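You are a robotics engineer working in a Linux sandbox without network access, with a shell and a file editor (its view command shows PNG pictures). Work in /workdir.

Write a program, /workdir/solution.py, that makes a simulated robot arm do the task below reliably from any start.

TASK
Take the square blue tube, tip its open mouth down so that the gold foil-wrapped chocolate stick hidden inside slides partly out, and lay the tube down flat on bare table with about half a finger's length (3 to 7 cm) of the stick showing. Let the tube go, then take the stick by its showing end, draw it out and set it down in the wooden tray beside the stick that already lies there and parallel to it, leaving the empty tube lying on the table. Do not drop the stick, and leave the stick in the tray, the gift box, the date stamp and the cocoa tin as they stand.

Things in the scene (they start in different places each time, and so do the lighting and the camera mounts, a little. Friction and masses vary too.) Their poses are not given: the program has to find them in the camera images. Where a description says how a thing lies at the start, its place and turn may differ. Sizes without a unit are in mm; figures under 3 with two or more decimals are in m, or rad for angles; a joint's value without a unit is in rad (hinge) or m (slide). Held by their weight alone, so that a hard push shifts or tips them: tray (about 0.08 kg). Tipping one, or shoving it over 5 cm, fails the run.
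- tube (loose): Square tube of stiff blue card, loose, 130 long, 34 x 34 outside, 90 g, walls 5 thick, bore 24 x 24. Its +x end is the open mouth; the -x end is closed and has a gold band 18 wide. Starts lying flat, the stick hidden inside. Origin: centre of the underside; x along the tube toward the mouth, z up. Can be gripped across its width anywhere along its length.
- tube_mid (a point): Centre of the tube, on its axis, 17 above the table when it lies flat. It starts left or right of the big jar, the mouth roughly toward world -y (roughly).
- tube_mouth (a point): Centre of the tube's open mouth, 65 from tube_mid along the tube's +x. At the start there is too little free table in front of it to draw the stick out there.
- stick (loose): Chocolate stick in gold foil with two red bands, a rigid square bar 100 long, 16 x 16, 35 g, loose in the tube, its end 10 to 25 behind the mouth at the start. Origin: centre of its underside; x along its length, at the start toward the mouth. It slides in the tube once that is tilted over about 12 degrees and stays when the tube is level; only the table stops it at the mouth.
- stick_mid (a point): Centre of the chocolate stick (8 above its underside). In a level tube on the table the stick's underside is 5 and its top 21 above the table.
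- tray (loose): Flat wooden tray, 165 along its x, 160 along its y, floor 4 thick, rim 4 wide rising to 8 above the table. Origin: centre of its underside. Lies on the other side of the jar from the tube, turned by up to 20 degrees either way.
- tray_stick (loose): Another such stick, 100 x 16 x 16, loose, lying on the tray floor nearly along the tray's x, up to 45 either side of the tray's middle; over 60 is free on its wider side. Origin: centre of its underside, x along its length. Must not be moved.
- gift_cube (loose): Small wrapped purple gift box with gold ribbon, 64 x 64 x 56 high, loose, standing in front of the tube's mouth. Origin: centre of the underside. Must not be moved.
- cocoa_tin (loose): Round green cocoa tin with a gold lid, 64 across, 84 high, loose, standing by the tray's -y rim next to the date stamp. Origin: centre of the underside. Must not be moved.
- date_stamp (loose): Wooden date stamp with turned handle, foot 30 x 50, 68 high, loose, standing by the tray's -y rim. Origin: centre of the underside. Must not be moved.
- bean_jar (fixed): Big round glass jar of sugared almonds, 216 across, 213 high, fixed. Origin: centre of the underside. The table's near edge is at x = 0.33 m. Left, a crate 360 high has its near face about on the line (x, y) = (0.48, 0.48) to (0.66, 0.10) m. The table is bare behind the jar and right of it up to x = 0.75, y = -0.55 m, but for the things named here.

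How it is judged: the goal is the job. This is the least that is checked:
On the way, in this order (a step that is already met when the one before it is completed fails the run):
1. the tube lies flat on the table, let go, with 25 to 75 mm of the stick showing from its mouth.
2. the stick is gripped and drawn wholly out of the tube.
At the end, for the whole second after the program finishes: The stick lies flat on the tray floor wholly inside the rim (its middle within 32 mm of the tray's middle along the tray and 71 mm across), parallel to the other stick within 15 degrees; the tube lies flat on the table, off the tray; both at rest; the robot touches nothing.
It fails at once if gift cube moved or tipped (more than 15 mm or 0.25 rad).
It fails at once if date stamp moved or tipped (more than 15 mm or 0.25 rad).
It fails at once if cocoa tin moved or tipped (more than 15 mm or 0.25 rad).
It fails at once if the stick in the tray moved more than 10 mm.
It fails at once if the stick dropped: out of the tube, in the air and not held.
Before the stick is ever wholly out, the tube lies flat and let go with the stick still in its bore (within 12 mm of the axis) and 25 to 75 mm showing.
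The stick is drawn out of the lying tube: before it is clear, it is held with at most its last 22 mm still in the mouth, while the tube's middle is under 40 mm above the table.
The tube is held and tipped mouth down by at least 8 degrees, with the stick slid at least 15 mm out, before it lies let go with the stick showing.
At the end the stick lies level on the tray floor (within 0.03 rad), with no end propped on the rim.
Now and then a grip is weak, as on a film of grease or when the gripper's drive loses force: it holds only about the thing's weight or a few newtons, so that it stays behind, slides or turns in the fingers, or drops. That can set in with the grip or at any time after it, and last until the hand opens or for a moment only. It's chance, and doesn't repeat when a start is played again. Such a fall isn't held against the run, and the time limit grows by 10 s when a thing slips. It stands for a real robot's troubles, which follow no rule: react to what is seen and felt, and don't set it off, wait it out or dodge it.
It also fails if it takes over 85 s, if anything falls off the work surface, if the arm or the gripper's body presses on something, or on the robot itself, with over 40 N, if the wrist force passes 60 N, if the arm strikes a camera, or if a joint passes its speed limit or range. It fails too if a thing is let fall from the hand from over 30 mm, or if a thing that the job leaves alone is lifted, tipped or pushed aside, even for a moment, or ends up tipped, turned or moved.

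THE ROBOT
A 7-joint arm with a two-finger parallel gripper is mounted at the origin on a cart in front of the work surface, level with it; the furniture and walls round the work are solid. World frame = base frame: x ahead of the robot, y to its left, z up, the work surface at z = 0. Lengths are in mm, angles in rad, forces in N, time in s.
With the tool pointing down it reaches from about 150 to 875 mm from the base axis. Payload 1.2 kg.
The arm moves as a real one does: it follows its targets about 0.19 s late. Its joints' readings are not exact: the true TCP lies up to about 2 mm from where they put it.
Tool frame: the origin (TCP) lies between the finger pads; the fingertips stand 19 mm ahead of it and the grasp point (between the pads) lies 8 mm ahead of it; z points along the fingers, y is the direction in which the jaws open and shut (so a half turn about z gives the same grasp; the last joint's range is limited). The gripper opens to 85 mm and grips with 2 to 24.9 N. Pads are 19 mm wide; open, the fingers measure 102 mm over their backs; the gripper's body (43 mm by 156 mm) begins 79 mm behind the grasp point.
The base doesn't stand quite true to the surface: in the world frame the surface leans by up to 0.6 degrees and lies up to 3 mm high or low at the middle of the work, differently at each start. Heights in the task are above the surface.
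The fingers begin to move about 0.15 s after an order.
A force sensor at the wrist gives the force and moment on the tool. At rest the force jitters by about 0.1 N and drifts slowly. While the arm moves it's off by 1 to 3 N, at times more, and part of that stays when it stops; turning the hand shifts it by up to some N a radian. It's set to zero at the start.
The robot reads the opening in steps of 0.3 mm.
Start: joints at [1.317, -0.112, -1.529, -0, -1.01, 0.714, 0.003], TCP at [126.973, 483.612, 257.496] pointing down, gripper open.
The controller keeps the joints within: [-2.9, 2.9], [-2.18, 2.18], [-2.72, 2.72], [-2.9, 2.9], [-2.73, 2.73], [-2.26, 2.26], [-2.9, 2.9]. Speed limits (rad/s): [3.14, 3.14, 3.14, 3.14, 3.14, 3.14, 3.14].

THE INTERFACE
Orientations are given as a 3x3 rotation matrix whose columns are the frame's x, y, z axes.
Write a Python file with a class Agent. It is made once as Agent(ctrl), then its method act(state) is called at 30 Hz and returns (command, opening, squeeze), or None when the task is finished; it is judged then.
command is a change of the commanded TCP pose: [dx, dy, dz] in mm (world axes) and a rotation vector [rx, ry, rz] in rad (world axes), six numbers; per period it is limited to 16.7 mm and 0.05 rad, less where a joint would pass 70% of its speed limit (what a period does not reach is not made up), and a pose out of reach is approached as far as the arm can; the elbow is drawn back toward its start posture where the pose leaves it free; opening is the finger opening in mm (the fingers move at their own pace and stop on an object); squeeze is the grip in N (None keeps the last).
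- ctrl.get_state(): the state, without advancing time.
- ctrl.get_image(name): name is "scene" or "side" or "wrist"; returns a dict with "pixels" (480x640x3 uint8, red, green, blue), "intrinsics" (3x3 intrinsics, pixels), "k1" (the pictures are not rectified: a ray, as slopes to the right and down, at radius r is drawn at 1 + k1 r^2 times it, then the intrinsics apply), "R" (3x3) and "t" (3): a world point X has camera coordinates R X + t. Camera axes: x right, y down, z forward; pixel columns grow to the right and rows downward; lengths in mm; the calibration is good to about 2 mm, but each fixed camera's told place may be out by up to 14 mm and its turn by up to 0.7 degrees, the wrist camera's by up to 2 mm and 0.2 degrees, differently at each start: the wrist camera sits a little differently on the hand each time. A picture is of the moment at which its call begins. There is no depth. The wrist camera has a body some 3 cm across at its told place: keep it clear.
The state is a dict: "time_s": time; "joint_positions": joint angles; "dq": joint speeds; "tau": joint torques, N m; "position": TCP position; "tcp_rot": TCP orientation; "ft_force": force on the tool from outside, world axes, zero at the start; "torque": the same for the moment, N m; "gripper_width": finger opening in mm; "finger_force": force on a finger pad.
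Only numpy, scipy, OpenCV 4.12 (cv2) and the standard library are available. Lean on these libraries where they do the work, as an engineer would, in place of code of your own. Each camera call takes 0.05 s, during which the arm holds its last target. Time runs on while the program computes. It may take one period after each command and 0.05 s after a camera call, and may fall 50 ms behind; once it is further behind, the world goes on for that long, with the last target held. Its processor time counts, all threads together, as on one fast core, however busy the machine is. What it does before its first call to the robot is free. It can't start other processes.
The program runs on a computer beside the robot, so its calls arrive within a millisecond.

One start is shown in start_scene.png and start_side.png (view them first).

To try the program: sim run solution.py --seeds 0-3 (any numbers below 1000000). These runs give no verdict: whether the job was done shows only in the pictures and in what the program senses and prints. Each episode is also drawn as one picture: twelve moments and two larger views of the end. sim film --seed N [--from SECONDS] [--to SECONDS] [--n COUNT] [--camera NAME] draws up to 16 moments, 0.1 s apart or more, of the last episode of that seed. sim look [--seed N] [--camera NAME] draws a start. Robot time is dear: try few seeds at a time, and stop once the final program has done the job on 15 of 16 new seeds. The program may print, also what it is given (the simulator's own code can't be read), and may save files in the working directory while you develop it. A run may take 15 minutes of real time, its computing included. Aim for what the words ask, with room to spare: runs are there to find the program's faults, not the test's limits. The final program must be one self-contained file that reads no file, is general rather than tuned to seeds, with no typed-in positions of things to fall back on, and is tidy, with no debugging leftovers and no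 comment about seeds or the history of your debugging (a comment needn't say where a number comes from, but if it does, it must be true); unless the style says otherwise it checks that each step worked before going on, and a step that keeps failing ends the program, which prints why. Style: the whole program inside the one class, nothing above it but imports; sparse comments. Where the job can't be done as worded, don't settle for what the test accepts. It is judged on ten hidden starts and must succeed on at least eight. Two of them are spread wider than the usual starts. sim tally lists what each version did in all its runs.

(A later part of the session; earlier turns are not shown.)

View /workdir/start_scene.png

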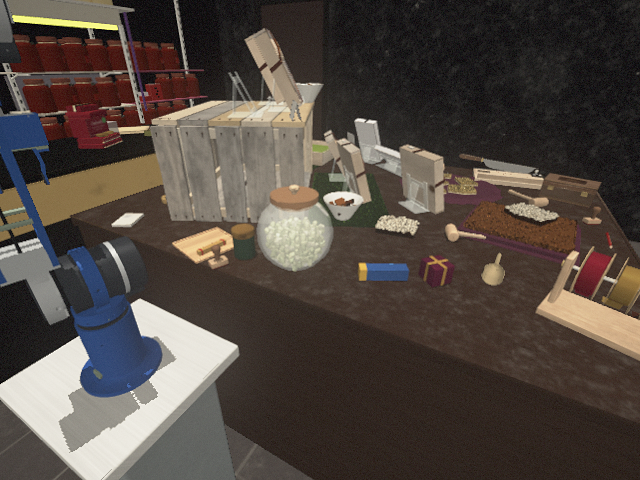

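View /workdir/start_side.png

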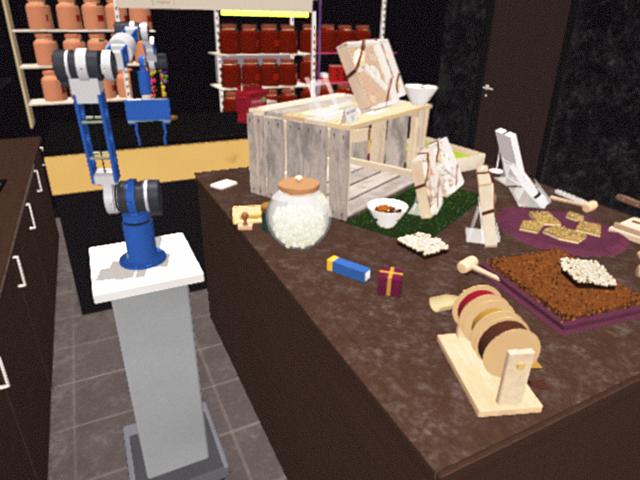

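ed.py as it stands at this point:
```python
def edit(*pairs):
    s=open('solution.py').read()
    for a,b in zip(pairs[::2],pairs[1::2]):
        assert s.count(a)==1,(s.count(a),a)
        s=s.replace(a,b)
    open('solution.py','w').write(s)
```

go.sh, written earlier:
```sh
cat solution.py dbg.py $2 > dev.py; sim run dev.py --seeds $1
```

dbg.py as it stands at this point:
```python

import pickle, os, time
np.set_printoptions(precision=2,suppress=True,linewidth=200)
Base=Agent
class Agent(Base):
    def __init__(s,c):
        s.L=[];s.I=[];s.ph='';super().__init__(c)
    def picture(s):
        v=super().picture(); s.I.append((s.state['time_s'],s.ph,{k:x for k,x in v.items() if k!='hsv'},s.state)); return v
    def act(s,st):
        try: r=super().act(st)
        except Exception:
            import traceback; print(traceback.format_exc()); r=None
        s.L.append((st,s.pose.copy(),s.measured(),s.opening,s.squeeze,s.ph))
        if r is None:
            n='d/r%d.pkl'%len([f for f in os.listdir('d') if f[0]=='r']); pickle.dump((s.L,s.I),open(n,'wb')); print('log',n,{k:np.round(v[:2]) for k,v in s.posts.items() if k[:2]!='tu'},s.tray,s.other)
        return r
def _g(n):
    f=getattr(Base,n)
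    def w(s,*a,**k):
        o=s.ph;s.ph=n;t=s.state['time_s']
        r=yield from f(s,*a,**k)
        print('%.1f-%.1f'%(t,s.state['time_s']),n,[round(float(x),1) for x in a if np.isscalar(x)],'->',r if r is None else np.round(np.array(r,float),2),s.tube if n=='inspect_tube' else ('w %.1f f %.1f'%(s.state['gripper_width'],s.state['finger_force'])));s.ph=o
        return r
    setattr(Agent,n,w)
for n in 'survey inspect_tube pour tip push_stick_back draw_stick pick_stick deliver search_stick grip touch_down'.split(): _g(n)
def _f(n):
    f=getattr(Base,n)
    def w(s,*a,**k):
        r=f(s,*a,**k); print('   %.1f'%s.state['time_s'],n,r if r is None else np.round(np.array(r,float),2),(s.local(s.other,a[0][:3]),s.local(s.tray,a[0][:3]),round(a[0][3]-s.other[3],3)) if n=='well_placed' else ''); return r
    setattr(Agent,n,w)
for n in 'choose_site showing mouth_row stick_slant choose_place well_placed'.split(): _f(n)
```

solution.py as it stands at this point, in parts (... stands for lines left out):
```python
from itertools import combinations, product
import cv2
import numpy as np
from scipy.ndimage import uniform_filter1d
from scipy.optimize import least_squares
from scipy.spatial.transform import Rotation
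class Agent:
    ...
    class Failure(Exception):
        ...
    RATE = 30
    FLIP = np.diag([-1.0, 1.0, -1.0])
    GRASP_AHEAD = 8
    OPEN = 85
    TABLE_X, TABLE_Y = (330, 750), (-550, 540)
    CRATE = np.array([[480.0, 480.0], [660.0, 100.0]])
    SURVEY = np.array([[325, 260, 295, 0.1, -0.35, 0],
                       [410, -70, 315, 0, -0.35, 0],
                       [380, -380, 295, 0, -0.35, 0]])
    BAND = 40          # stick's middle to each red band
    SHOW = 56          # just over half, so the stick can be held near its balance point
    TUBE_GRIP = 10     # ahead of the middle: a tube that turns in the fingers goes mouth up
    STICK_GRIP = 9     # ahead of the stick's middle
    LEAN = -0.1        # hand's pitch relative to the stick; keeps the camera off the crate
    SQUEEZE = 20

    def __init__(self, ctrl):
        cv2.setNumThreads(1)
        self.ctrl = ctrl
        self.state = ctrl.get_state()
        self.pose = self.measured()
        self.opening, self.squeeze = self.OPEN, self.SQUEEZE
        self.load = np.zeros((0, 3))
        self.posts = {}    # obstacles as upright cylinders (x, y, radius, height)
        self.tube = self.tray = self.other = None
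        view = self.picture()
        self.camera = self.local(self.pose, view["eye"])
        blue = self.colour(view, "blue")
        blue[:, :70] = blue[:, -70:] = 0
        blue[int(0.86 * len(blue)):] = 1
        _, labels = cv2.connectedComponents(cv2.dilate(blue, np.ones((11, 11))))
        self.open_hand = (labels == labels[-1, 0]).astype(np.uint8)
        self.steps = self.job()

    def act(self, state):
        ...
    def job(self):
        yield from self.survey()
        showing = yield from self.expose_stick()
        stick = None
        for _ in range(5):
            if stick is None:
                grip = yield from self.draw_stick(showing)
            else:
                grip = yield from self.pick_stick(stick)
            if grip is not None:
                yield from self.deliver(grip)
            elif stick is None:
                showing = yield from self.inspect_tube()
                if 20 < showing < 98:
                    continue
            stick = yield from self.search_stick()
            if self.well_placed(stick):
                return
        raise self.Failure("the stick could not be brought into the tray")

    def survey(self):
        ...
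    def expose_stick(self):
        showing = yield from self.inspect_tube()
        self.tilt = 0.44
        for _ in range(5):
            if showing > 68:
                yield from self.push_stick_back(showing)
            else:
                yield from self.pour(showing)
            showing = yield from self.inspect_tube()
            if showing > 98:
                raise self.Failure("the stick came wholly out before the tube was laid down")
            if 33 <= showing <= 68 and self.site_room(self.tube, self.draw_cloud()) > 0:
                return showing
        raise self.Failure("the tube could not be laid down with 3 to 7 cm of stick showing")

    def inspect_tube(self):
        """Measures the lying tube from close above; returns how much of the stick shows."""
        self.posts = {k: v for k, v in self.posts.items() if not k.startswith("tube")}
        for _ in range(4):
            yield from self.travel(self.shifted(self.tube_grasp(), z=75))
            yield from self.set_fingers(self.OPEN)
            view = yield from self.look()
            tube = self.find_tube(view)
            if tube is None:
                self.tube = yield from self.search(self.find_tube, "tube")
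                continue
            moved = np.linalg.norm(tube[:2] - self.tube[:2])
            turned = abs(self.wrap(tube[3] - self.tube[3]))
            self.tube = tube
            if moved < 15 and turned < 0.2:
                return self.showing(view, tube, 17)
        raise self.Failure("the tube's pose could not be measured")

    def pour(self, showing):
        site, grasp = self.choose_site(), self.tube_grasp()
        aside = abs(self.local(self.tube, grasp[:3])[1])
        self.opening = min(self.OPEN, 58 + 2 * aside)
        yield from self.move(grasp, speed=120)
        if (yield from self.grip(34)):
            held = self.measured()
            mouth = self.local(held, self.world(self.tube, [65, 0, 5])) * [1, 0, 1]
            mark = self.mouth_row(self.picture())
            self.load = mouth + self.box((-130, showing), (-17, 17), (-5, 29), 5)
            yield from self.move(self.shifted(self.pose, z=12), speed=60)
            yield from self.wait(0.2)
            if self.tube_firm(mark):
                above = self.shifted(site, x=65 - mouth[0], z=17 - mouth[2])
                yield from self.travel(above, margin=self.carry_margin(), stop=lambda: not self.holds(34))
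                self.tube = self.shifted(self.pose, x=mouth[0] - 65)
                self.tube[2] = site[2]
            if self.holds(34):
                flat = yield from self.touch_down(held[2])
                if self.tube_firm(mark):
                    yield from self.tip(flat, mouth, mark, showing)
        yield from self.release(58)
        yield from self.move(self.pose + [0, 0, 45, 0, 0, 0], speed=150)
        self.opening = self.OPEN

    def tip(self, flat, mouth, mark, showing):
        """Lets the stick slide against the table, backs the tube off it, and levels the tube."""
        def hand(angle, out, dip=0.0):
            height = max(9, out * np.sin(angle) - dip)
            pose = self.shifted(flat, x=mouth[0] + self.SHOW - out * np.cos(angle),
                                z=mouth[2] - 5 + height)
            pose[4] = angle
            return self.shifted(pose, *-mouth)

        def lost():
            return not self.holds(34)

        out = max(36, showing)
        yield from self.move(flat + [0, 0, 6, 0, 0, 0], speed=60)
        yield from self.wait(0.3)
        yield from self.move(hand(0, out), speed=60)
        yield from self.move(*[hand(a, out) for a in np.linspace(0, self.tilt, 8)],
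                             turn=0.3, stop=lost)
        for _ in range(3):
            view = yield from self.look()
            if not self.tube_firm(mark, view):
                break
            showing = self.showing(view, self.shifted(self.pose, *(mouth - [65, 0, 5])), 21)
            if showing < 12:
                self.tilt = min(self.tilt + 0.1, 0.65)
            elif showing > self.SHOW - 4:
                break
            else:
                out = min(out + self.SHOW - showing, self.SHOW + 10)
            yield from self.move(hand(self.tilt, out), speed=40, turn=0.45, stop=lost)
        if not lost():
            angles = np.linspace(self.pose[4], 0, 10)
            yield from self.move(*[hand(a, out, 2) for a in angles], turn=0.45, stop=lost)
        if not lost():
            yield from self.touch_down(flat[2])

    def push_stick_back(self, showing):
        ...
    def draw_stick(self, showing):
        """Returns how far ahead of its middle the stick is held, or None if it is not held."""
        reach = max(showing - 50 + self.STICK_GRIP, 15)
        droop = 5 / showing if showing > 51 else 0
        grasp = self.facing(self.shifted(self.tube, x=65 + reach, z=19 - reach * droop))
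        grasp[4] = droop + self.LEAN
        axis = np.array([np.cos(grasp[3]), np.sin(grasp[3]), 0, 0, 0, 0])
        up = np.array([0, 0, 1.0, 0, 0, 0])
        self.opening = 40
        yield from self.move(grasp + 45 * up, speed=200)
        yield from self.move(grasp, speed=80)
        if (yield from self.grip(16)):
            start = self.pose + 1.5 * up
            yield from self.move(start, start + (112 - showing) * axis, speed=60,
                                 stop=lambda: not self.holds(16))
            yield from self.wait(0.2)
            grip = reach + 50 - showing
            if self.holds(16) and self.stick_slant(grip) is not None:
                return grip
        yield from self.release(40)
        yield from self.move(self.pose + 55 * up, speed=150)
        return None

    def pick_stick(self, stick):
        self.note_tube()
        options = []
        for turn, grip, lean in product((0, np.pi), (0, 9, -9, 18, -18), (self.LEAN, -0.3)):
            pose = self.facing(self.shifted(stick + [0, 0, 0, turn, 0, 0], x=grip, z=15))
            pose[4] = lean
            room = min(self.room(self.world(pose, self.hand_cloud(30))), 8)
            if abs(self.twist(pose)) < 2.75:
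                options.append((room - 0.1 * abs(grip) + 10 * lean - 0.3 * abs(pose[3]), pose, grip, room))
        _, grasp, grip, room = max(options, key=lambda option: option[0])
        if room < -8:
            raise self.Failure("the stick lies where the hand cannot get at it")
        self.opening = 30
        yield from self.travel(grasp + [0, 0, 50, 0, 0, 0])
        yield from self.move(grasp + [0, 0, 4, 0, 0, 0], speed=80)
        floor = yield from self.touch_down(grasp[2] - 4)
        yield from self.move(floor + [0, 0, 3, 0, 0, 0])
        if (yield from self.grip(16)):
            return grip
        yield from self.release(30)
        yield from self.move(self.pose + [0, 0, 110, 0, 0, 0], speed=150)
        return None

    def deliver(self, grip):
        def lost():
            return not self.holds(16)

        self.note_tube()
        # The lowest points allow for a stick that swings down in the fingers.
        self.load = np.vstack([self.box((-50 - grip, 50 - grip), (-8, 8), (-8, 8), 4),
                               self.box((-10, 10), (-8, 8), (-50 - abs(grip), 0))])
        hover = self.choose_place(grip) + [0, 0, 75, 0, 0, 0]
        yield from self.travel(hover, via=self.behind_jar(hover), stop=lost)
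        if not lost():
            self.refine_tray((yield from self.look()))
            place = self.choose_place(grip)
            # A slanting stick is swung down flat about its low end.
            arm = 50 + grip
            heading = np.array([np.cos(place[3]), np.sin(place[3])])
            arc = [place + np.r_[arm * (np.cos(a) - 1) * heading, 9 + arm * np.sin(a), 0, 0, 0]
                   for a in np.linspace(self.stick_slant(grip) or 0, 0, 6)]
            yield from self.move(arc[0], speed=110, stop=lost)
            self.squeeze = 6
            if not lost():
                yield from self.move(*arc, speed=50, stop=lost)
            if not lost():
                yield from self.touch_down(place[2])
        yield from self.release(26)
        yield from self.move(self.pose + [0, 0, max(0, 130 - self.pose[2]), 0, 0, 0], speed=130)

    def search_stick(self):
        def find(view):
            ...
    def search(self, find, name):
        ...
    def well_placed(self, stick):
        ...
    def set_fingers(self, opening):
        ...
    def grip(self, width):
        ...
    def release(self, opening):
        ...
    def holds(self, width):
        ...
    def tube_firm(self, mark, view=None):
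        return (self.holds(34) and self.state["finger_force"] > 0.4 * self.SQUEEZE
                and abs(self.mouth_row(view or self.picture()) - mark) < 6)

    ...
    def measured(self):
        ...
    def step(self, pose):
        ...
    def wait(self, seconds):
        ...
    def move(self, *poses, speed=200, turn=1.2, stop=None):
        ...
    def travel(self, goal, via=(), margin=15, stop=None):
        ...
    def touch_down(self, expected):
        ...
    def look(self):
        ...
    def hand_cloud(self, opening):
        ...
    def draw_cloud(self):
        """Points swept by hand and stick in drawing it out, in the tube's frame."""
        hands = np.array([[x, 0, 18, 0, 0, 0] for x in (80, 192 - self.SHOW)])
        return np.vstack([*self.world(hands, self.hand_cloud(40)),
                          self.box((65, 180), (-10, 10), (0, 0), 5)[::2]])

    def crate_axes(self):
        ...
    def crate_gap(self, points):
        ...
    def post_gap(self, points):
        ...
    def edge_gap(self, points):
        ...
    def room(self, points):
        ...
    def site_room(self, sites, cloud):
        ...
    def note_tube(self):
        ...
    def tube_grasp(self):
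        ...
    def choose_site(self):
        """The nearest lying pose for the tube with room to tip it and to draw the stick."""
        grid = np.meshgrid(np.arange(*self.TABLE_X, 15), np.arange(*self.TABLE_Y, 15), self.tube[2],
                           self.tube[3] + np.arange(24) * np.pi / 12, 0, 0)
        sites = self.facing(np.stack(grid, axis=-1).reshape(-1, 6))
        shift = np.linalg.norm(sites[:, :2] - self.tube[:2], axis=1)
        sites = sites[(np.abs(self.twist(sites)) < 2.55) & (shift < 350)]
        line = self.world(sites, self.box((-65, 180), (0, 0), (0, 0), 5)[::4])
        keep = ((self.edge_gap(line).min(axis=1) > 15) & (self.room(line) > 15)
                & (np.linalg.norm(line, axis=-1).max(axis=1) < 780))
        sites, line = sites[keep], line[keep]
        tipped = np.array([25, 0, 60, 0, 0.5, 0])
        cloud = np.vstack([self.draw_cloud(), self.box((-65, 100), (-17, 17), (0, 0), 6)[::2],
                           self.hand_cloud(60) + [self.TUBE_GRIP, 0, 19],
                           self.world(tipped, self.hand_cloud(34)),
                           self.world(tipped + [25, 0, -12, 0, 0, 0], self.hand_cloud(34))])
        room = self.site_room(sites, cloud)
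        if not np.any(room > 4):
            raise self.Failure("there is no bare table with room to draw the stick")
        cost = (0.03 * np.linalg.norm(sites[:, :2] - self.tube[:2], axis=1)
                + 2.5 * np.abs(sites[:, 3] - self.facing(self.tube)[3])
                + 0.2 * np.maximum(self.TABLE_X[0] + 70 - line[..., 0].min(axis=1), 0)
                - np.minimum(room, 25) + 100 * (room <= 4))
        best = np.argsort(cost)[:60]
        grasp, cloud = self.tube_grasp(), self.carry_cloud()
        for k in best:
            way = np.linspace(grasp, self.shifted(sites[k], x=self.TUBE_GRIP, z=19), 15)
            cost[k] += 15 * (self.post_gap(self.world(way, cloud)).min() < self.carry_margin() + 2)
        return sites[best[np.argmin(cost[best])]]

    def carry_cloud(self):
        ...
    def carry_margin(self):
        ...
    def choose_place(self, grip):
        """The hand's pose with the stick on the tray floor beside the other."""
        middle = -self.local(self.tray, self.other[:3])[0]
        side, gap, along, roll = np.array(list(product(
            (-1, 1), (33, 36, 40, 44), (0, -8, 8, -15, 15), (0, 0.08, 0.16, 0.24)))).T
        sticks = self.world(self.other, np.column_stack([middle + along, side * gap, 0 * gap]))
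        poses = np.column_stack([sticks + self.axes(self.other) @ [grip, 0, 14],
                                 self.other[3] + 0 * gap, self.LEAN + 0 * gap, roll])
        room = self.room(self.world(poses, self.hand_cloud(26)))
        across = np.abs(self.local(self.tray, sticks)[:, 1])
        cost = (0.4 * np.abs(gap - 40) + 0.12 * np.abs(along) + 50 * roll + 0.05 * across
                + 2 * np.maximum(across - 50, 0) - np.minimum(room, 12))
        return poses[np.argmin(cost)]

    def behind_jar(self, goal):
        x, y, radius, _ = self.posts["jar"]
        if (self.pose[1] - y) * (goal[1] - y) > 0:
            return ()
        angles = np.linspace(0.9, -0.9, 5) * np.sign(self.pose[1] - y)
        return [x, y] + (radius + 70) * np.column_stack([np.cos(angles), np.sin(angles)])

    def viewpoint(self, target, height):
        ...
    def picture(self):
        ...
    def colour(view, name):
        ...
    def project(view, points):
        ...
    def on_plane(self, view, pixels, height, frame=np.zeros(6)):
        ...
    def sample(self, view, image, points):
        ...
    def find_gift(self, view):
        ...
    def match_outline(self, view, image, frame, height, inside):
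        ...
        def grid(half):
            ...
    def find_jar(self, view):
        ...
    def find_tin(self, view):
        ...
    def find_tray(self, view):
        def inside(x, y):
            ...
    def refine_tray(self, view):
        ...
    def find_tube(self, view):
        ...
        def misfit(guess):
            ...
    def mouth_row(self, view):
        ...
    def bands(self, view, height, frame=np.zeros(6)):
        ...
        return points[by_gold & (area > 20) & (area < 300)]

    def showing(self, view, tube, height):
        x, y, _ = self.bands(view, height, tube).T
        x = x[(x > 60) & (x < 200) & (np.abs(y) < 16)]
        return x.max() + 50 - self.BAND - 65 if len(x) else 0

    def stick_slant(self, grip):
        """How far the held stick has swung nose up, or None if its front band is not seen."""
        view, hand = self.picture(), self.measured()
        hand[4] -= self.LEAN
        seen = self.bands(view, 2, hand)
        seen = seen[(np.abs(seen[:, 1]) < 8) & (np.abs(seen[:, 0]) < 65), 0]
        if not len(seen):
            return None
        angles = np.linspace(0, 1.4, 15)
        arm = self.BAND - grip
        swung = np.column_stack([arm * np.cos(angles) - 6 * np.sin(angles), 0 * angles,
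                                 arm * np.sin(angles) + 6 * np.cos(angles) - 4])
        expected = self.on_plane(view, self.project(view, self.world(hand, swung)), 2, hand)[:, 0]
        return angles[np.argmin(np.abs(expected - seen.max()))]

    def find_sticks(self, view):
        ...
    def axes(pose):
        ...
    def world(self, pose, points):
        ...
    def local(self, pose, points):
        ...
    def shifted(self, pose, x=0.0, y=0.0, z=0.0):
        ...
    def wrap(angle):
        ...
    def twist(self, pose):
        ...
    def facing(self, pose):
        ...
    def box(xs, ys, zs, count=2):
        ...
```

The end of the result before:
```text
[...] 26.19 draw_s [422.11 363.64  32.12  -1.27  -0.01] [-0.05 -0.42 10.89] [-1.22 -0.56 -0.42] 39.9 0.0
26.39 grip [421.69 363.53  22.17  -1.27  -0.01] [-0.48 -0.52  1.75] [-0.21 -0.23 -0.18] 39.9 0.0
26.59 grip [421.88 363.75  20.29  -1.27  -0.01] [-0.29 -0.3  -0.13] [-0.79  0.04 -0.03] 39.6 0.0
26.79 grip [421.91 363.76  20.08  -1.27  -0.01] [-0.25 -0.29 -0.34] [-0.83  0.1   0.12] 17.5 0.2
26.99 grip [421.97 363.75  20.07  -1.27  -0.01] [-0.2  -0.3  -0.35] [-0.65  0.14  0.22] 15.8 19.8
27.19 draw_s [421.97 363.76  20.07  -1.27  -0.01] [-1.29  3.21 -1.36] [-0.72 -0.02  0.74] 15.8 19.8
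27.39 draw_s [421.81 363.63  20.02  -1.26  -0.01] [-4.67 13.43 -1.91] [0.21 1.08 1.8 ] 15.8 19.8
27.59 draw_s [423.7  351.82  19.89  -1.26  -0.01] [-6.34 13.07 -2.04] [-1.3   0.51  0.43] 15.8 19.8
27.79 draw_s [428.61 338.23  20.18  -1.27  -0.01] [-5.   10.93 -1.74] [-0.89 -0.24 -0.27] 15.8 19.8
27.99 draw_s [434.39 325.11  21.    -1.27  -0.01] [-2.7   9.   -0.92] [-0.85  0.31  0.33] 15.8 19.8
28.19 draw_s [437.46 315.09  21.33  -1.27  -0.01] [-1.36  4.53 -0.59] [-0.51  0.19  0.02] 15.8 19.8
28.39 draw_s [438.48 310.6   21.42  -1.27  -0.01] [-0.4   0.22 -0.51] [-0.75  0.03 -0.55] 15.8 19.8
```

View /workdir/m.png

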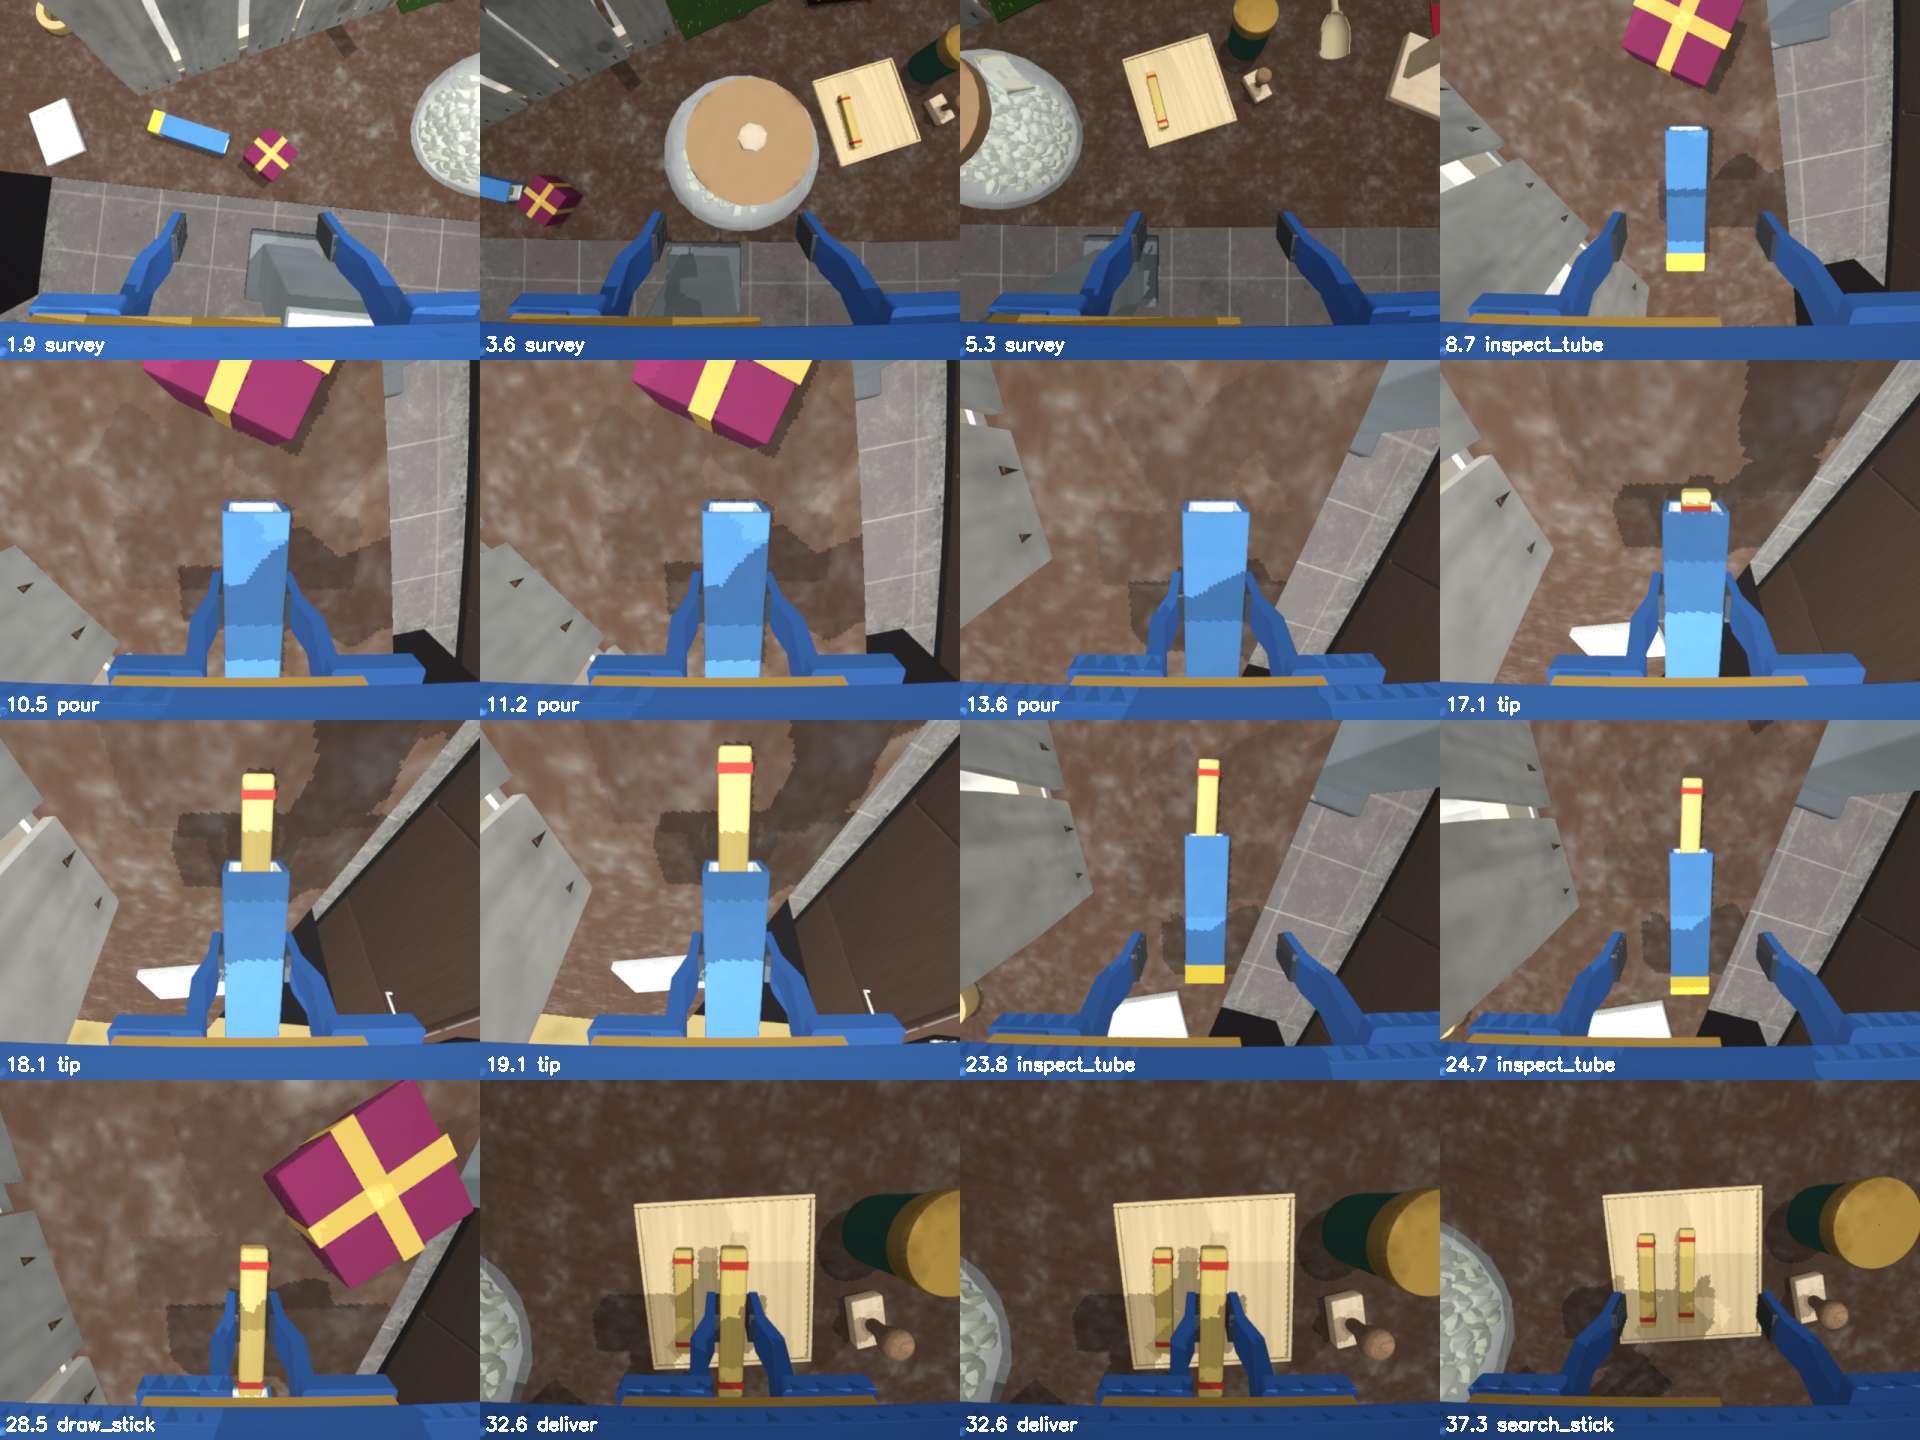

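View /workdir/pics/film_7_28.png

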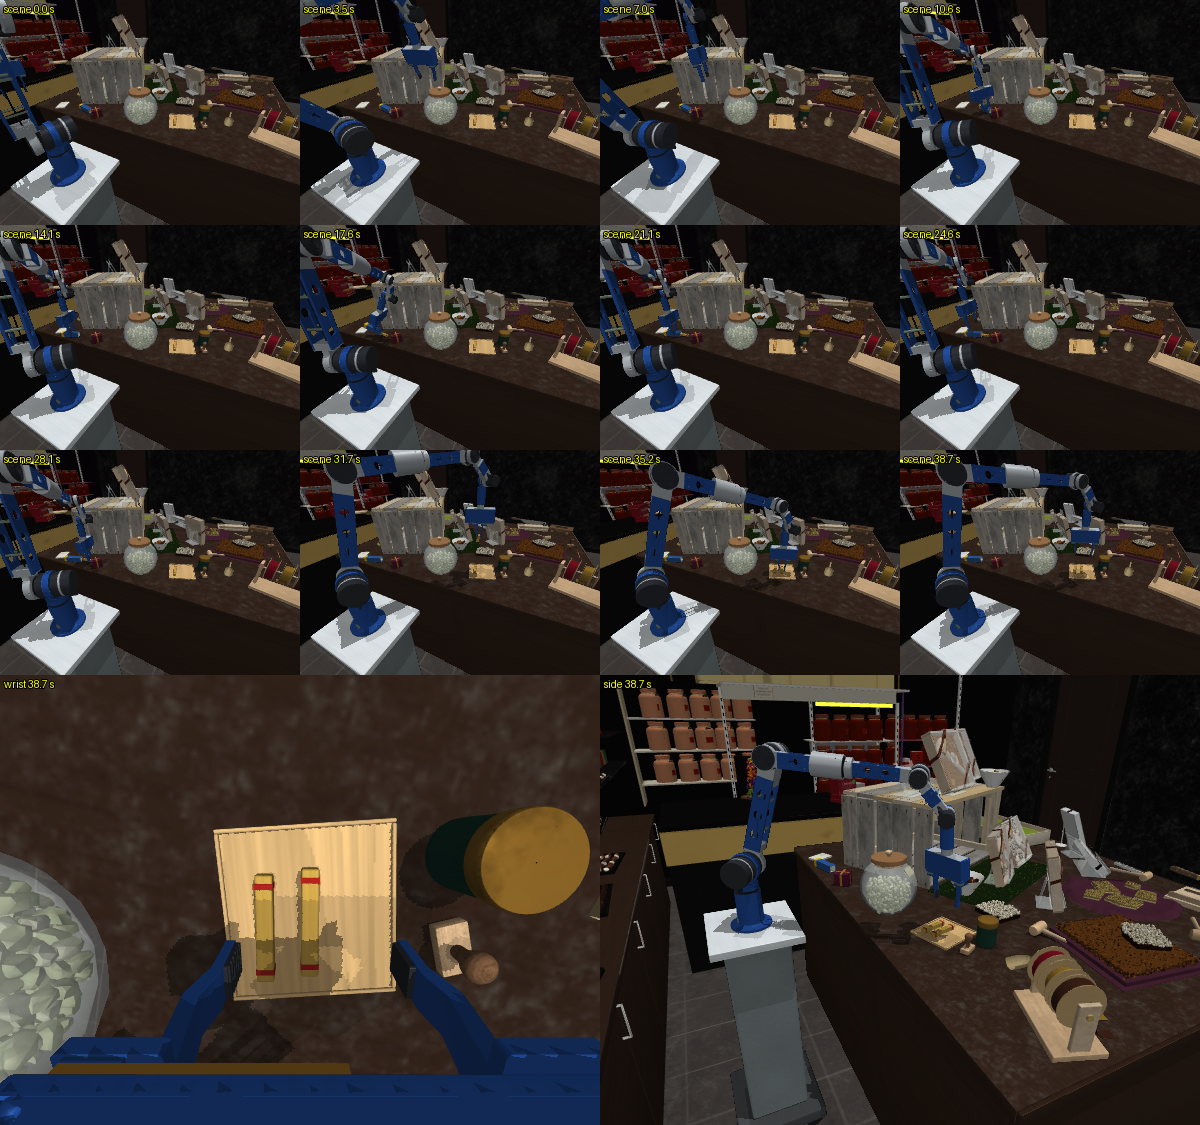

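```bash
cd /workdir; python3 - <<'E'
from ed import edit
edit('''        showing = yield from self.inspect_tube()
        self.tilt = 0.44
''','''        yield from self.inspect_tube()
        showing = 0
''',
'''        self.tube = self.tray = self.other = None
''','''        self.tube = self.tray = self.other = None
        self.tilt, self.lean = 0.5, self.LEAN
''',
'''        for _ in range(3):
            view = yield from self.look()
            if not self.tube_firm(mark, view):
                break
''','''        for _ in range(5):
            view = yield from self.look()
            if not self.tube_firm(mark, view):
                self.squeeze = self.YIELDING
                break
''',
'''            if showing < 12:
                self.tilt = min(self.tilt + 0.1, 0.65)
            elif showing > self.SHOW - 4:
                break
            else:
                out = min(out + self.SHOW - showing, self.SHOW + 10)
''','''            if showing > self.SHOW - 4:
                break
            if showing < out - 4:
                self.tilt = min(self.tilt + 0.07, 0.7)
            else:
                out = min(out + self.SHOW - showing, self.SHOW + 2)
''',
'''    SQUEEZE = 20
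''','''    SQUEEZE = 20
    YIELDING = 6       # a grip that lets a thing settle flat as it is set down
''',
'''            self.squeeze = 6
''','',
'''            yield from self.move(arc[0], speed=110, stop=lost)
''','''            self.squeeze = self.SQUEEZE if slant < 0.25 else self.YIELDING
            yield from self.move(arc[0], speed=110, stop=lost)
            self.squeeze = self.YIELDING
''',
'''            self.refine_tray((yield from self.look()))
            place = self.choose_place(grip)
''','''            view = yield from self.look()
            self.refine_tray(view)
            place, slant = self.choose_place(grip), self.stick_slant(view, grip)
''','self.stick_slant(grip) or 0, 0, 6','slant, 0, 6',
'- mark) < 6)','- mark) < 4)',
'''                self.tube = self.shifted(self.pose, x=mouth[0] - 65)
                self.tube[2] = site[2]
''','',
'''                    yield from self.tip(flat, mouth, mark, showing)
''','''                    yield from self.tip(flat, mouth, mark, showing)
            self.tube = np.r_[self.world(self.pose, mouth - [65, 0, 0])[:2], site[2], self.pose[3], 0, 0]
''',
'(112 - showing)','(115 - showing)','192 - self.SHOW','195 - self.SHOW',
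'''            yield from self.wait(0.2)
            grip = reach + 50 - showing
            if self.holds(16) and self.stick_slant(grip) is not None:
                return grip
''','''            yield from self.wait(0.2)
            grip = self.stick_grip(self.picture())
            if self.holds(16) and grip is not None and abs(grip - (reach + 50 - showing)) < 8:
                return grip
''',
'''        for turn, grip, lean in product((0, np.pi), (0, 9, -9, 18, -18), (self.LEAN, -0.3)):
            pose = self.facing(self.shifted(stick + [0, 0, 0, turn, 0, 0], x=grip, z=15))
            pose[4] = lean
            room = min(self.room(self.world(pose, self.hand_cloud(30))), 8)
            if abs(self.twist(pose)) < 2.75:
                options.append((room - 0.1 * abs(grip) + 10 * lean - 0.3 * abs(pose[3]), pose, grip, room))
        _, grasp, grip, room = max(options, key=lambda option: option[0])
        if room < -8:
            raise self.Failure("the stick lies where the hand cannot get at it")
        self.opening = 30
''','''        cloud = self.hand_cloud(30)
        for turn, grip, lean, roll in product((0, np.pi), (4, 15, 30, -15), (self.LEAN, -0.4, 0.2),
                                              (0, -0.2, 0.2, -0.4, 0.4)):
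            pose = self.facing(self.shifted(stick + [0, 0, 0, turn, 0, 0], x=grip, z=15))
            pose[4:] = lean, roll
            points = self.world(pose, cloud)
            by_other = (np.abs(self.local(self.other, points)) - [50, 8, 16]).max(axis=1).min()
            room = min(self.room(points), by_other, 8)
            awkward = 0.1 * abs(grip - 4) + 10 * np.hypot(lean - self.LEAN, roll) + 0.3 * abs(pose[3])
            if abs(self.twist(pose)) < 2.6:
                options.append((room - awkward, pose, grip, room))
        _, grasp, grip, room = max(options, key=lambda option: option[0])
        if room < -8:
            raise self.Failure("the stick lies where the hand cannot get at it")
        self.opening, self.lean = 30, grasp[4]
''',
'''        if (yield from self.grip(16)):
            return grip
''','''        if (yield from self.grip(16)):
            return self.stick_grip(self.picture()) or grip
''',
'self.LEAN + 0 * gap','self.lean + 0 * gap','(radius + 70)','(radius + 85)',
'''    def stick_slant(self, grip):
        """How far the held stick has swung nose up, or None if its front band is not seen."""
        view, hand = self.picture(), self.measured()
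        hand[4] -= self.LEAN
        seen = self.bands(view, 2, hand)
        seen = seen[(np.abs(seen[:, 1]) < 8) & (np.abs(seen[:, 0]) < 65), 0]
        if not len(seen):
            return None
''','''    def stick_frame(self):
        return self.measured() - [0, 0, 0, 0, self.lean, 0]

    def stick_grip(self, view):
        """How far ahead of its middle a level stick is held, or None if its front band is unseen."""
        x, y, _ = self.bands(view, 2, self.stick_frame()).T
        x = x[(np.abs(y) < 8) & (x > -35) & (x < 70)]
        return self.BAND - x.max() if len(x) else None

    def stick_slant(self, view, grip):
        """How far the held stick has swung nose up."""
        hand, seen = self.stick_frame(), self.stick_grip(view)
        if seen is None:
            return 1.4
''','np.abs(expected - seen.max())','np.abs(self.BAND - expected - seen)',
'''        x = x[(x > 60) & (x < 200) & (np.abs(y) < 16)]
        return x.max() + 50 - self.BAND - 65 if len(x) else 0
''','''        gold, lengths = self.colour(view, "gold"), [0]
        for band in self.bands(view, height, tube):
            if 60 < band[0] < 200 and abs(band[1]) < 16:
                foil = self.world(tube, np.linspace([68, 0, height], band, 12))
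                if band[0] < 85 or self.sample(view, gold, foil).mean() > 0.4:
                    lengths.append(band[0] + 50 - self.BAND - 65)
        return max(lengths)
''','''        x, y, _ = self.bands(view, height, tube).T
''','','[25, 0, 60, 0, 0.5, 0]','[25, 0, 60, 0, 0.55, 0]')
E
sed -i 's/stick_slant /stick_slant stick_grip /' dbg.py
cat >> dbg.py <<'E'
E
sh go.sh 2-7 > o.txt; grep -v -E 'touch_down|survey|choose_place|search_stick' o.txt | cut -c1-190
```

```text
seed 2: ran (37.6 s, 0.13 s of it while the program computed)
  peaks (forces smoothed over 0.04 s; joint_speed as a share of its limit): {'wrist_N': 7.33, 'joint_speed': 0.71}
  printed:
       8.6 showing 0.0 
    5.4-8.6 inspect_tube [] -> 0.0 [472.48 307.01   2.24   4.52   0.     0.  ]
       8.6 choose_site [390.   410.     2.24  -1.51   0.     0.  ] 
    9.7-10.4 grip [34.0] -> 1.0 w 34.0 f 20.0
       10.4 mouth_row 203.0 
       11.2 mouth_row 203.0 
       13.8 mouth_row 203.0 
       17.6 mouth_row 203.0 
       17.6 showing 41.23 
       18.6 mouth_row 203.0 
       18.6 showing 54.84 
    13.8-21.3 tip [203.0, 0.0] -> None w 34.0 f 20.0
    8.6-22.3 pour [0.0] -> None w 58.0 f 0.0
       23.2 showing 53.91 
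    22.3-23.2 inspect_tube [] -> 53.91 [390.68 401.74   2.51   4.77   0.     0.  ]
    24.7-25.4 grip [16.0] -> 1.0 w 15.8 f 20.0
       27.0 stick_grip 10.37 
    23.2-27.0 draw_stick [53.9] -> 10.37 w 15.8 f 20.0
       31.2 stick_grip 10.45 
       31.2 stick_slant 0.0 
    27.0-35.2 deliver [10.4] -> None w 26.0 f 0.0
       36.2 well_placed 1.0 (array([-5.83, 36.77,  0.  ]), array([-6.19, 27.81,  4.  ]), np.float64(-0.006))
       36.2 well_placed 1.0 (array([-5.83, 36.77,  0.  ]), array([-6.19, 27.81,  4.  ]), np.float64(-0.006))
    Done: the stick lies in the tray.
    log d/r4.pkl {'jar': array([485., -96.]), 'gift': array([440., 163.]), 'tin': array([ 499., -489.])} [ 493.93 -344.16    0.     -0.34    0.      0.  ] [ 495.05 -353.03    4.     -0.22   
seed 3: ran (81.98 s, 0.8 s of it while the program computed)
  peaks (forces smoothed over 0.04 s; joint_speed as a share of its limit): {'wrist_N': 12.5, 'joint_speed': 0.49}
  printed:
       8.2 showing 0.0 
    5.5-8.2 inspect_tube [] -> 0.0 [ 505.22 -420.51   -1.59    4.82    0.      0.  ]
       8.2 choose_site [ 525.   -340.     -1.59   -1.2     0.      0.  ] 
    9.3-10.0 grip [34.0] -> 1.0 w 34.0 f 11.2
       10.0 mouth_row 200.0 
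       10.8 mouth_row 197.0 
       13.3 mouth_row 196.0 
    8.2-14.4 pour [0.0] -> None w 58.0 f 0.0
       15.3 showing 0.0 
    14.4-15.3 inspect_tube [] -> 0.0 [ 524.1  -341.76   -1.08    5.09    0.      0.  ]
       15.3 choose_site [ 525.   -340.     -1.08   -1.2     0.      0.  ] 
    16.4-17.1 grip [34.0] -> 1.0 w 34.0 f 19.9
       17.1 mouth_row 200.0 
       17.9 mouth_row 201.0 
       19.2 mouth_row 201.0 
       22.9 mouth_row 201.0 
       22.9 showing 8.97 
       23.9 mouth_row 201.0 
       23.9 showing 0.0 
       24.8 mouth_row 201.0 
       24.8 showing 0.0 
       25.6 mouth_row 201.0 
       25.6 showing 0.0 
       26.1 mouth_row 201.0 
       26.1 showing 0.0 
    19.2-29.3 tip [200.0, 0.0] -> None w 34.0 f 20.0
    15.3-30.3 pour [0.0] -> None w 58.0 f 0.0
       31.1 showing 8.66 
    30.3-31.1 inspect_tube [] -> 8.66 [ 533.67 -364.67   -0.56    5.09    0.      0.  ]
       31.1 choose_site [ 525.   -340.     -0.56   -1.2     0.      0.  ] 
    32.2-32.9 grip [34.0] -> 1.0 w 34.0 f 19.9
       32.9 mouth_row 201.0 
       33.7 mouth_row 201.0 
       36.1 mouth_row 201.0 
       40.5 mouth_row 201.0 
       40.5 showing 25.08 
       41.3 mouth_row 201.0 
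       41.3 showing 20.81 
       41.8 mouth_row 201.0 
       41.8 showing 19.99 
       42.3 mouth_row 201.0 
       42.3 showing 20.78 
       42.8 mouth_row 201.0 
       42.8 showing 20.88 
    36.1-45.5 tip [201.0, 8.7] -> None w 34.0 f 20.0
    31.1-46.5 pour [8.7] -> None w 58.0 f 0.0
       47.3 showing 17.98 
    46.5-47.3 inspect_tube [] -> 17.98 [ 533.66 -360.49    4.48    5.08    0.      0.  ]
       47.3 choose_site [ 525.   -340.      4.48   -1.2     0.      0.  ] 
    48.4-49.1 grip [34.0] -> 1.0 w 34.0 f 19.9
       49.1 mouth_row 215.0 
       49.9 mouth_row 215.0 
       52.4 mouth_row 213.0 
       56.8 mouth_row 213.0 
       56.8 showing 27.2 
       57.6 mouth_row 213.0 
       57.6 showing 23.26 
       58.1 mouth_row 213.0 
       58.1 showing 22.11 
       58.6 mouth_row 213.0 
       58.6 showing 22.99 
       59.1 mouth_row 213.0 
       59.1 showing 23.34 
    52.4-62.0 tip [215.0, 18.0] -> None w 34.0 f 20.0
    47.3-63.0 pour [18.0] -> None w 58.0 f 0.0
       63.9 showing 15.6 
    63.0-63.9 inspect_tube [] -> 15.6 [ 534.4  -362.79    5.12    5.08    0.      0.  ]
       63.9 choose_site [ 525.   -340.      5.12   -1.21    0.      0.  ] 
    65.0-65.8 grip [34.0] -> 1.0 w 34.0 f 20.0
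       65.8 mouth_row 214.0 
       66.5 mouth_row 214.0 
       69.0 mouth_row 212.0 
       73.4 mouth_row 212.0 
       73.4 showing 27.38 
       74.2 mouth_row 212.0 
       74.2 showing 23.56 
       74.7 mouth_row 212.0 
       74.7 showing 22.73 
       75.2 mouth_row 212.0 
       75.2 showing 23.48 
       75.7 mouth_row 212.0 
       75.7 showing 23.35 
    69.0-78.7 tip [214.0, 15.6] -> None w 34.0 f 20.0
    63.9-79.7 pour [15.6] -> None w 58.0 f 0.0
       80.6 showing 15.04 
    79.7-80.6 inspect_tube [] -> 15.04 [ 534.18 -363.45    5.19    5.08    0.      0.  ]
    Stopped: the tube could not be laid down with 3 to 7 cm of stick showing.
    log d/r8.pkl {'jar': array([485., -95.]), 'gift': array([ 526., -560.]), 'tin': array([457.,  62.])} [431.12 215.06   0.    -0.25   0.     0.  ] [437.95 233.97   4.    -0.29   0.     0. 
seed 4: ran (36.08 s, 0.13 s of it while the program computed)
  peaks (forces smoothed over 0.04 s; joint_speed as a share of its limit): {'wrist_N': 7.39, 'joint_speed': 0.71}
  printed:
       8.5 showing 0.0 
    5.3-8.5 inspect_tube [] -> 0.0 [464.49 308.86   1.54   4.41   0.     0.  ]
       8.5 choose_site [390.   425.     1.54  -1.61   0.     0.  ] 
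    9.6-10.3 grip [34.0] -> 1.0 w 34.0 f 16.2
       10.3 mouth_row 204.0 
       11.1 mouth_row 205.0 
       13.6 mouth_row 203.0 
       17.3 mouth_row 204.0 
       17.3 showing 52.02 
    13.6-20.1 tip [204.0, 0.0] -> None w 34.0 f 20.0
    8.5-21.1 pour [0.0] -> None w 58.0 f 0.0
       22.0 showing 49.99 
    21.1-22.0 inspect_tube [] -> 49.99 [389.45 402.87   2.49   4.68   0.     0.  ]
    23.6-24.3 grip [16.0] -> 1.0 w 15.8 f 20.0
       25.9 stick_grip 14.01 
    22.0-25.9 draw_stick [50.0] -> 14.01 w 15.8 f 20.0
       30.3 stick_grip 14.08 
       30.3 stick_slant 0.0 
    25.9-33.7 deliver [14.0] -> None w 26.0 f 0.0
       34.7 well_placed 1.0 (array([-10.12, -40.06,   0.  ]), array([0.75, 3.01, 4.  ]), np.float64(0.005))
       34.7 well_placed 1.0 (array([-10.12, -40.06,   0.  ]), array([0.75, 3.01, 4.  ]), np.float64(0.005))
    Done: the stick lies in the tray.
    log d/r5.pkl {'jar': array([490., -96.]), 'gift': array([415., 172.]), 'tin': array([ 517., -562.])} [ 487.24 -412.16    0.     -0.25    0.      0.  ] [ 504.02 -371.05    4.     -0.13   
seed 5: ran (83.13 s, 0.77 s of it while the program computed)
  peaks (forces smoothed over 0.04 s; joint_speed as a share of its limit): {'wrist_N': 12.09, 'joint_speed': 0.49}
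  printed:
       8.4 showing 0.0 
    5.4-8.4 inspect_tube [] -> 0.0 [ 479.26 -392.27   -3.37    4.41    0.      0.  ]
       8.4 choose_site [ 480.   -355.     -3.37   -1.08    0.      0.  ] 
    9.6-10.3 grip [34.0] -> 1.0 w 34.0 f 20.0
       10.3 mouth_row 200.0 
       11.1 mouth_row 200.0 
       13.8 mouth_row 200.0 
       17.5 mouth_row 200.0 
       17.5 showing 54.86 
    13.8-20.2 tip [200.0, 0.0] -> None w 34.0 f 20.0
    8.4-21.2 pour [0.0] -> None w 58.0 f 0.0
       22.1 showing 0.0 
    21.2-22.1 inspect_tube [] -> 0.0 [ 491.18 -377.52   -3.47    5.2     0.      0.  ]
       22.1 choose_site [ 495.   -355.     -3.47   -1.09    0.      0.  ] 
    23.2-23.9 grip [34.0] -> 1.0 w 34.0 f 20.0
       23.9 mouth_row 200.0 
       24.7 mouth_row 200.0 
       27.1 mouth_row 201.0 
       30.8 mouth_row 200.0 
       30.8 showing 55.98 
    27.1-33.5 tip [200.0, 0.0] -> None w 34.0 f 20.0
    22.1-34.5 pour [0.0] -> None w 58.0 f 0.0
       35.4 showing 0.0 
    34.5-35.4 inspect_tube [] -> 0.0 [ 505.55 -377.05   -3.35    5.19    0.      0.  ]
       35.4 choose_site [ 495.   -355.     -3.35   -1.09    0.      0.  ] 
    36.5-37.2 grip [34.0] -> 1.0 w 34.0 f 20.0
       37.2 mouth_row 200.0 
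       38.0 mouth_row 200.0 
       40.4 mouth_row 200.0 
       44.1 mouth_row 200.0 
       44.1 showing 61.69 
    40.4-46.8 tip [200.0, 0.0] -> None w 34.0 f 20.0
    35.4-47.8 pour [0.0] -> None w 58.0 f 0.0
       48.7 showing 0.0 
    47.8-48.7 inspect_tube [] -> 0.0 [ 505.63 -377.3    -3.94    5.19    0.      0.  ]
       48.7 choose_site [ 495.   -355.     -3.94   -1.09    0.      0.  ] 
    49.8-50.5 grip [34.0] -> 1.0 w 34.0 f 20.0
       50.5 mouth_row 200.0 
       51.3 mouth_row 200.0 
       53.7 mouth_row 200.0 
       57.4 mouth_row 200.0 
       57.4 showing 0.0 
       58.4 mouth_row 200.0 
       58.4 showing 0.0 
       59.2 mouth_row 200.0 
       59.2 showing 0.0 
       60.1 mouth_row 200.0 
       60.1 showing 0.0 
       60.6 mouth_row 200.0 
       60.6 showing 0.0 
    53.7-63.6 tip [200.0, 0.0] -> None w 34.0 f 20.0
    48.7-64.7 pour [0.0] -> None w 58.0 f 0.0
       65.5 showing 13.3 
    64.7-65.5 inspect_tube [] -> 13.3 [ 505.86 -377.79   -3.01    5.19    0.      0.  ]
       65.5 choose_site [ 495.   -355.     -3.01   -1.09    0.      0.  ] 
    66.6-67.3 grip [34.0] -> 1.0 w 34.0 f 20.0
       67.3 mouth_row 201.0 
       68.1 mouth_row 201.0 
       70.5 mouth_row 201.0 
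       74.8 mouth_row 201.0 
       74.8 showing 26.06 
       75.7 mouth_row 201.0 
       75.7 showing 21.94 
       76.2 mouth_row 201.0 
       76.2 showing 20.99 
       76.7 mouth_row 201.0 
       76.7 showing 21.86 
       77.1 mouth_row 201.0 
       77.1 showing 22.09 
    70.5-79.9 tip [201.0, 13.3] -> None w 34.0 f 20.0
    65.5-80.9 pour [13.3] -> None w 58.0 f 0.0
       81.7 showing 20.32 
    80.9-81.7 inspect_tube [] -> 20.32 [ 504.83 -376.09    2.02    5.19    0.      0.  ]
    Stopped: the tube could not be laid down with 3 to 7 cm of stick showing.
    log d/r9.pkl {'jar': array([489., -96.]), 'gift': array([ 448., -525.]), 'tin': array([456., 102.])} [455.06 247.29   0.    -0.34   0.     0.  ] [476.64 277.79   4.    -0.34   0.     0. 
seed 6: ran (37.57 s, 0.12 s of it while the program computed)
  peaks (forces smoothed over 0.04 s; joint_speed as a share of its limit): {'wrist_N': 6.94, 'joint_speed': 0.66}
  printed:
       8.5 showing 0.0 
    5.3-8.5 inspect_tube [] -> 0.0 [417.76 313.78   5.91   4.77   0.     0.  ]
       8.5 choose_site [390.   425.     5.91  -1.51   0.     0.  ] 
    9.6-10.3 grip [34.0] -> 1.0 w 34.0 f 19.9
       10.3 mouth_row 203.0 
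       11.1 mouth_row 203.0 
       13.8 mouth_row 203.0 
       17.6 mouth_row 203.0 
       17.6 showing 50.88 
       18.4 mouth_row 203.0 
       18.4 showing 50.5 
       19.3 mouth_row 203.0 
       19.3 showing 60.67 
    13.8-21.9 tip [203.0, 0.0] -> None w 34.0 f 20.0
    8.5-22.9 pour [0.0] -> None w 58.0 f 0.0
       23.8 showing 58.92 
    22.9-23.8 inspect_tube [] -> 58.92 [390.54 412.35   6.24   4.77   0.     0.  ]
    25.4-26.1 grip [16.0] -> 1.0 w 15.8 f 20.0
       27.6 stick_grip 8.37 
    23.8-27.6 draw_stick [58.9] -> 8.37 w 15.8 f 20.0
       31.8 stick_grip 8.47 
       31.8 stick_slant 0.0 
    27.6-35.1 deliver [8.4] -> None w 26.0 f 0.0
       36.2 well_placed 1.0 (array([-13.03, -39.82,   0.  ]), array([ -6.17, -10.66,   4.  ]), np.float64(0.002))
       36.2 well_placed 1.0 (array([-13.03, -39.82,   0.  ]), array([ -6.17, -10.66,   4.  ]), np.float64(0.002))
    Done: the stick lies in the tray.
    log d/r6.pkl {'jar': array([488., -98.]), 'gift': array([439., 178.]), 'tin': array([ 514., -439.])} [ 484.8  -289.52    0.     -0.14    0.      0.  ] [ 498.6  -263.19    4.     -0.22   
seed 7: ran (36.04 s, 0.19 s of it while the program computed)
  peaks (forces smoothed over 0.04 s; joint_speed as a share of its limit): {'wrist_N': 7.96, 'joint_speed': 0.53}
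  printed:
       8.2 showing 0.0 
    5.3-8.2 inspect_tube [] -> 0.0 [ 573.93 -334.9     1.52    4.66    0.      0.  ]
       8.2 choose_site [ 570.   -340.      1.52   -2.41    0.      0.  ] 
    9.3-10.0 grip [34.0] -> 1.0 w 34.0 f 20.0
       10.0 mouth_row 200.0 
       10.8 mouth_row 200.0 
       13.6 mouth_row 200.0 
       17.3 mouth_row 200.0 
       17.3 showing 56.23 
    13.6-20.0 tip [200.0, 0.0] -> None w 34.0 f 20.0
    8.2-21.0 pour [0.0] -> None w 58.0 f 0.0
       21.9 showing 46.25 
    21.0-21.9 inspect_tube [] -> 46.25 [ 551.8  -358.99    0.55    3.87    0.      0.  ]
    23.5-24.2 grip [16.0] -> 1.0 w 15.8 f 20.0
       25.9 stick_grip 18.66 
    21.9-25.9 draw_stick [46.2] -> 18.66 w 15.8 f 20.0
       30.4 stick_grip 18.81 
       30.4 stick_slant 0.0 
    25.9-33.6 deliver [18.7] -> None w 26.0 f 0.0
       34.7 well_placed 1.0 (array([ -4.5 , -39.92,   0.  ]), array([  0.31, -40.17,   4.  ]), np.float64(-0.002))
       34.7 well_placed 1.0 (array([ -4.5 , -39.92,   0.  ]), array([  0.31, -40.17,   4.  ]), np.float64(-0.002))
    Done: the stick lies in the tray.
    log d/r7.pkl {'jar': array([487., -95.]), 'gift': array([ 570., -480.]), 'tin': array([534., 128.])} [456.53 255.17   0.     0.2    0.     0.  ] [456.53 255.17   4.     0.32   0.     0. 
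seed 2 drawn, picture: /workdir/pics/film_13_2.png
seed 3 drawn, picture: /workdir/pics/film_13_3.png
seed 4 drawn, picture: /workdir/pics/film_13_4.png
seed 5 drawn, picture: /workdir/pics/film_13_5.png
seed 6 drawn, picture: /workdir/pics/film_13_6.png
seed 7 drawn, picture: /workdir/pics/film_13_7.png
6 run
```

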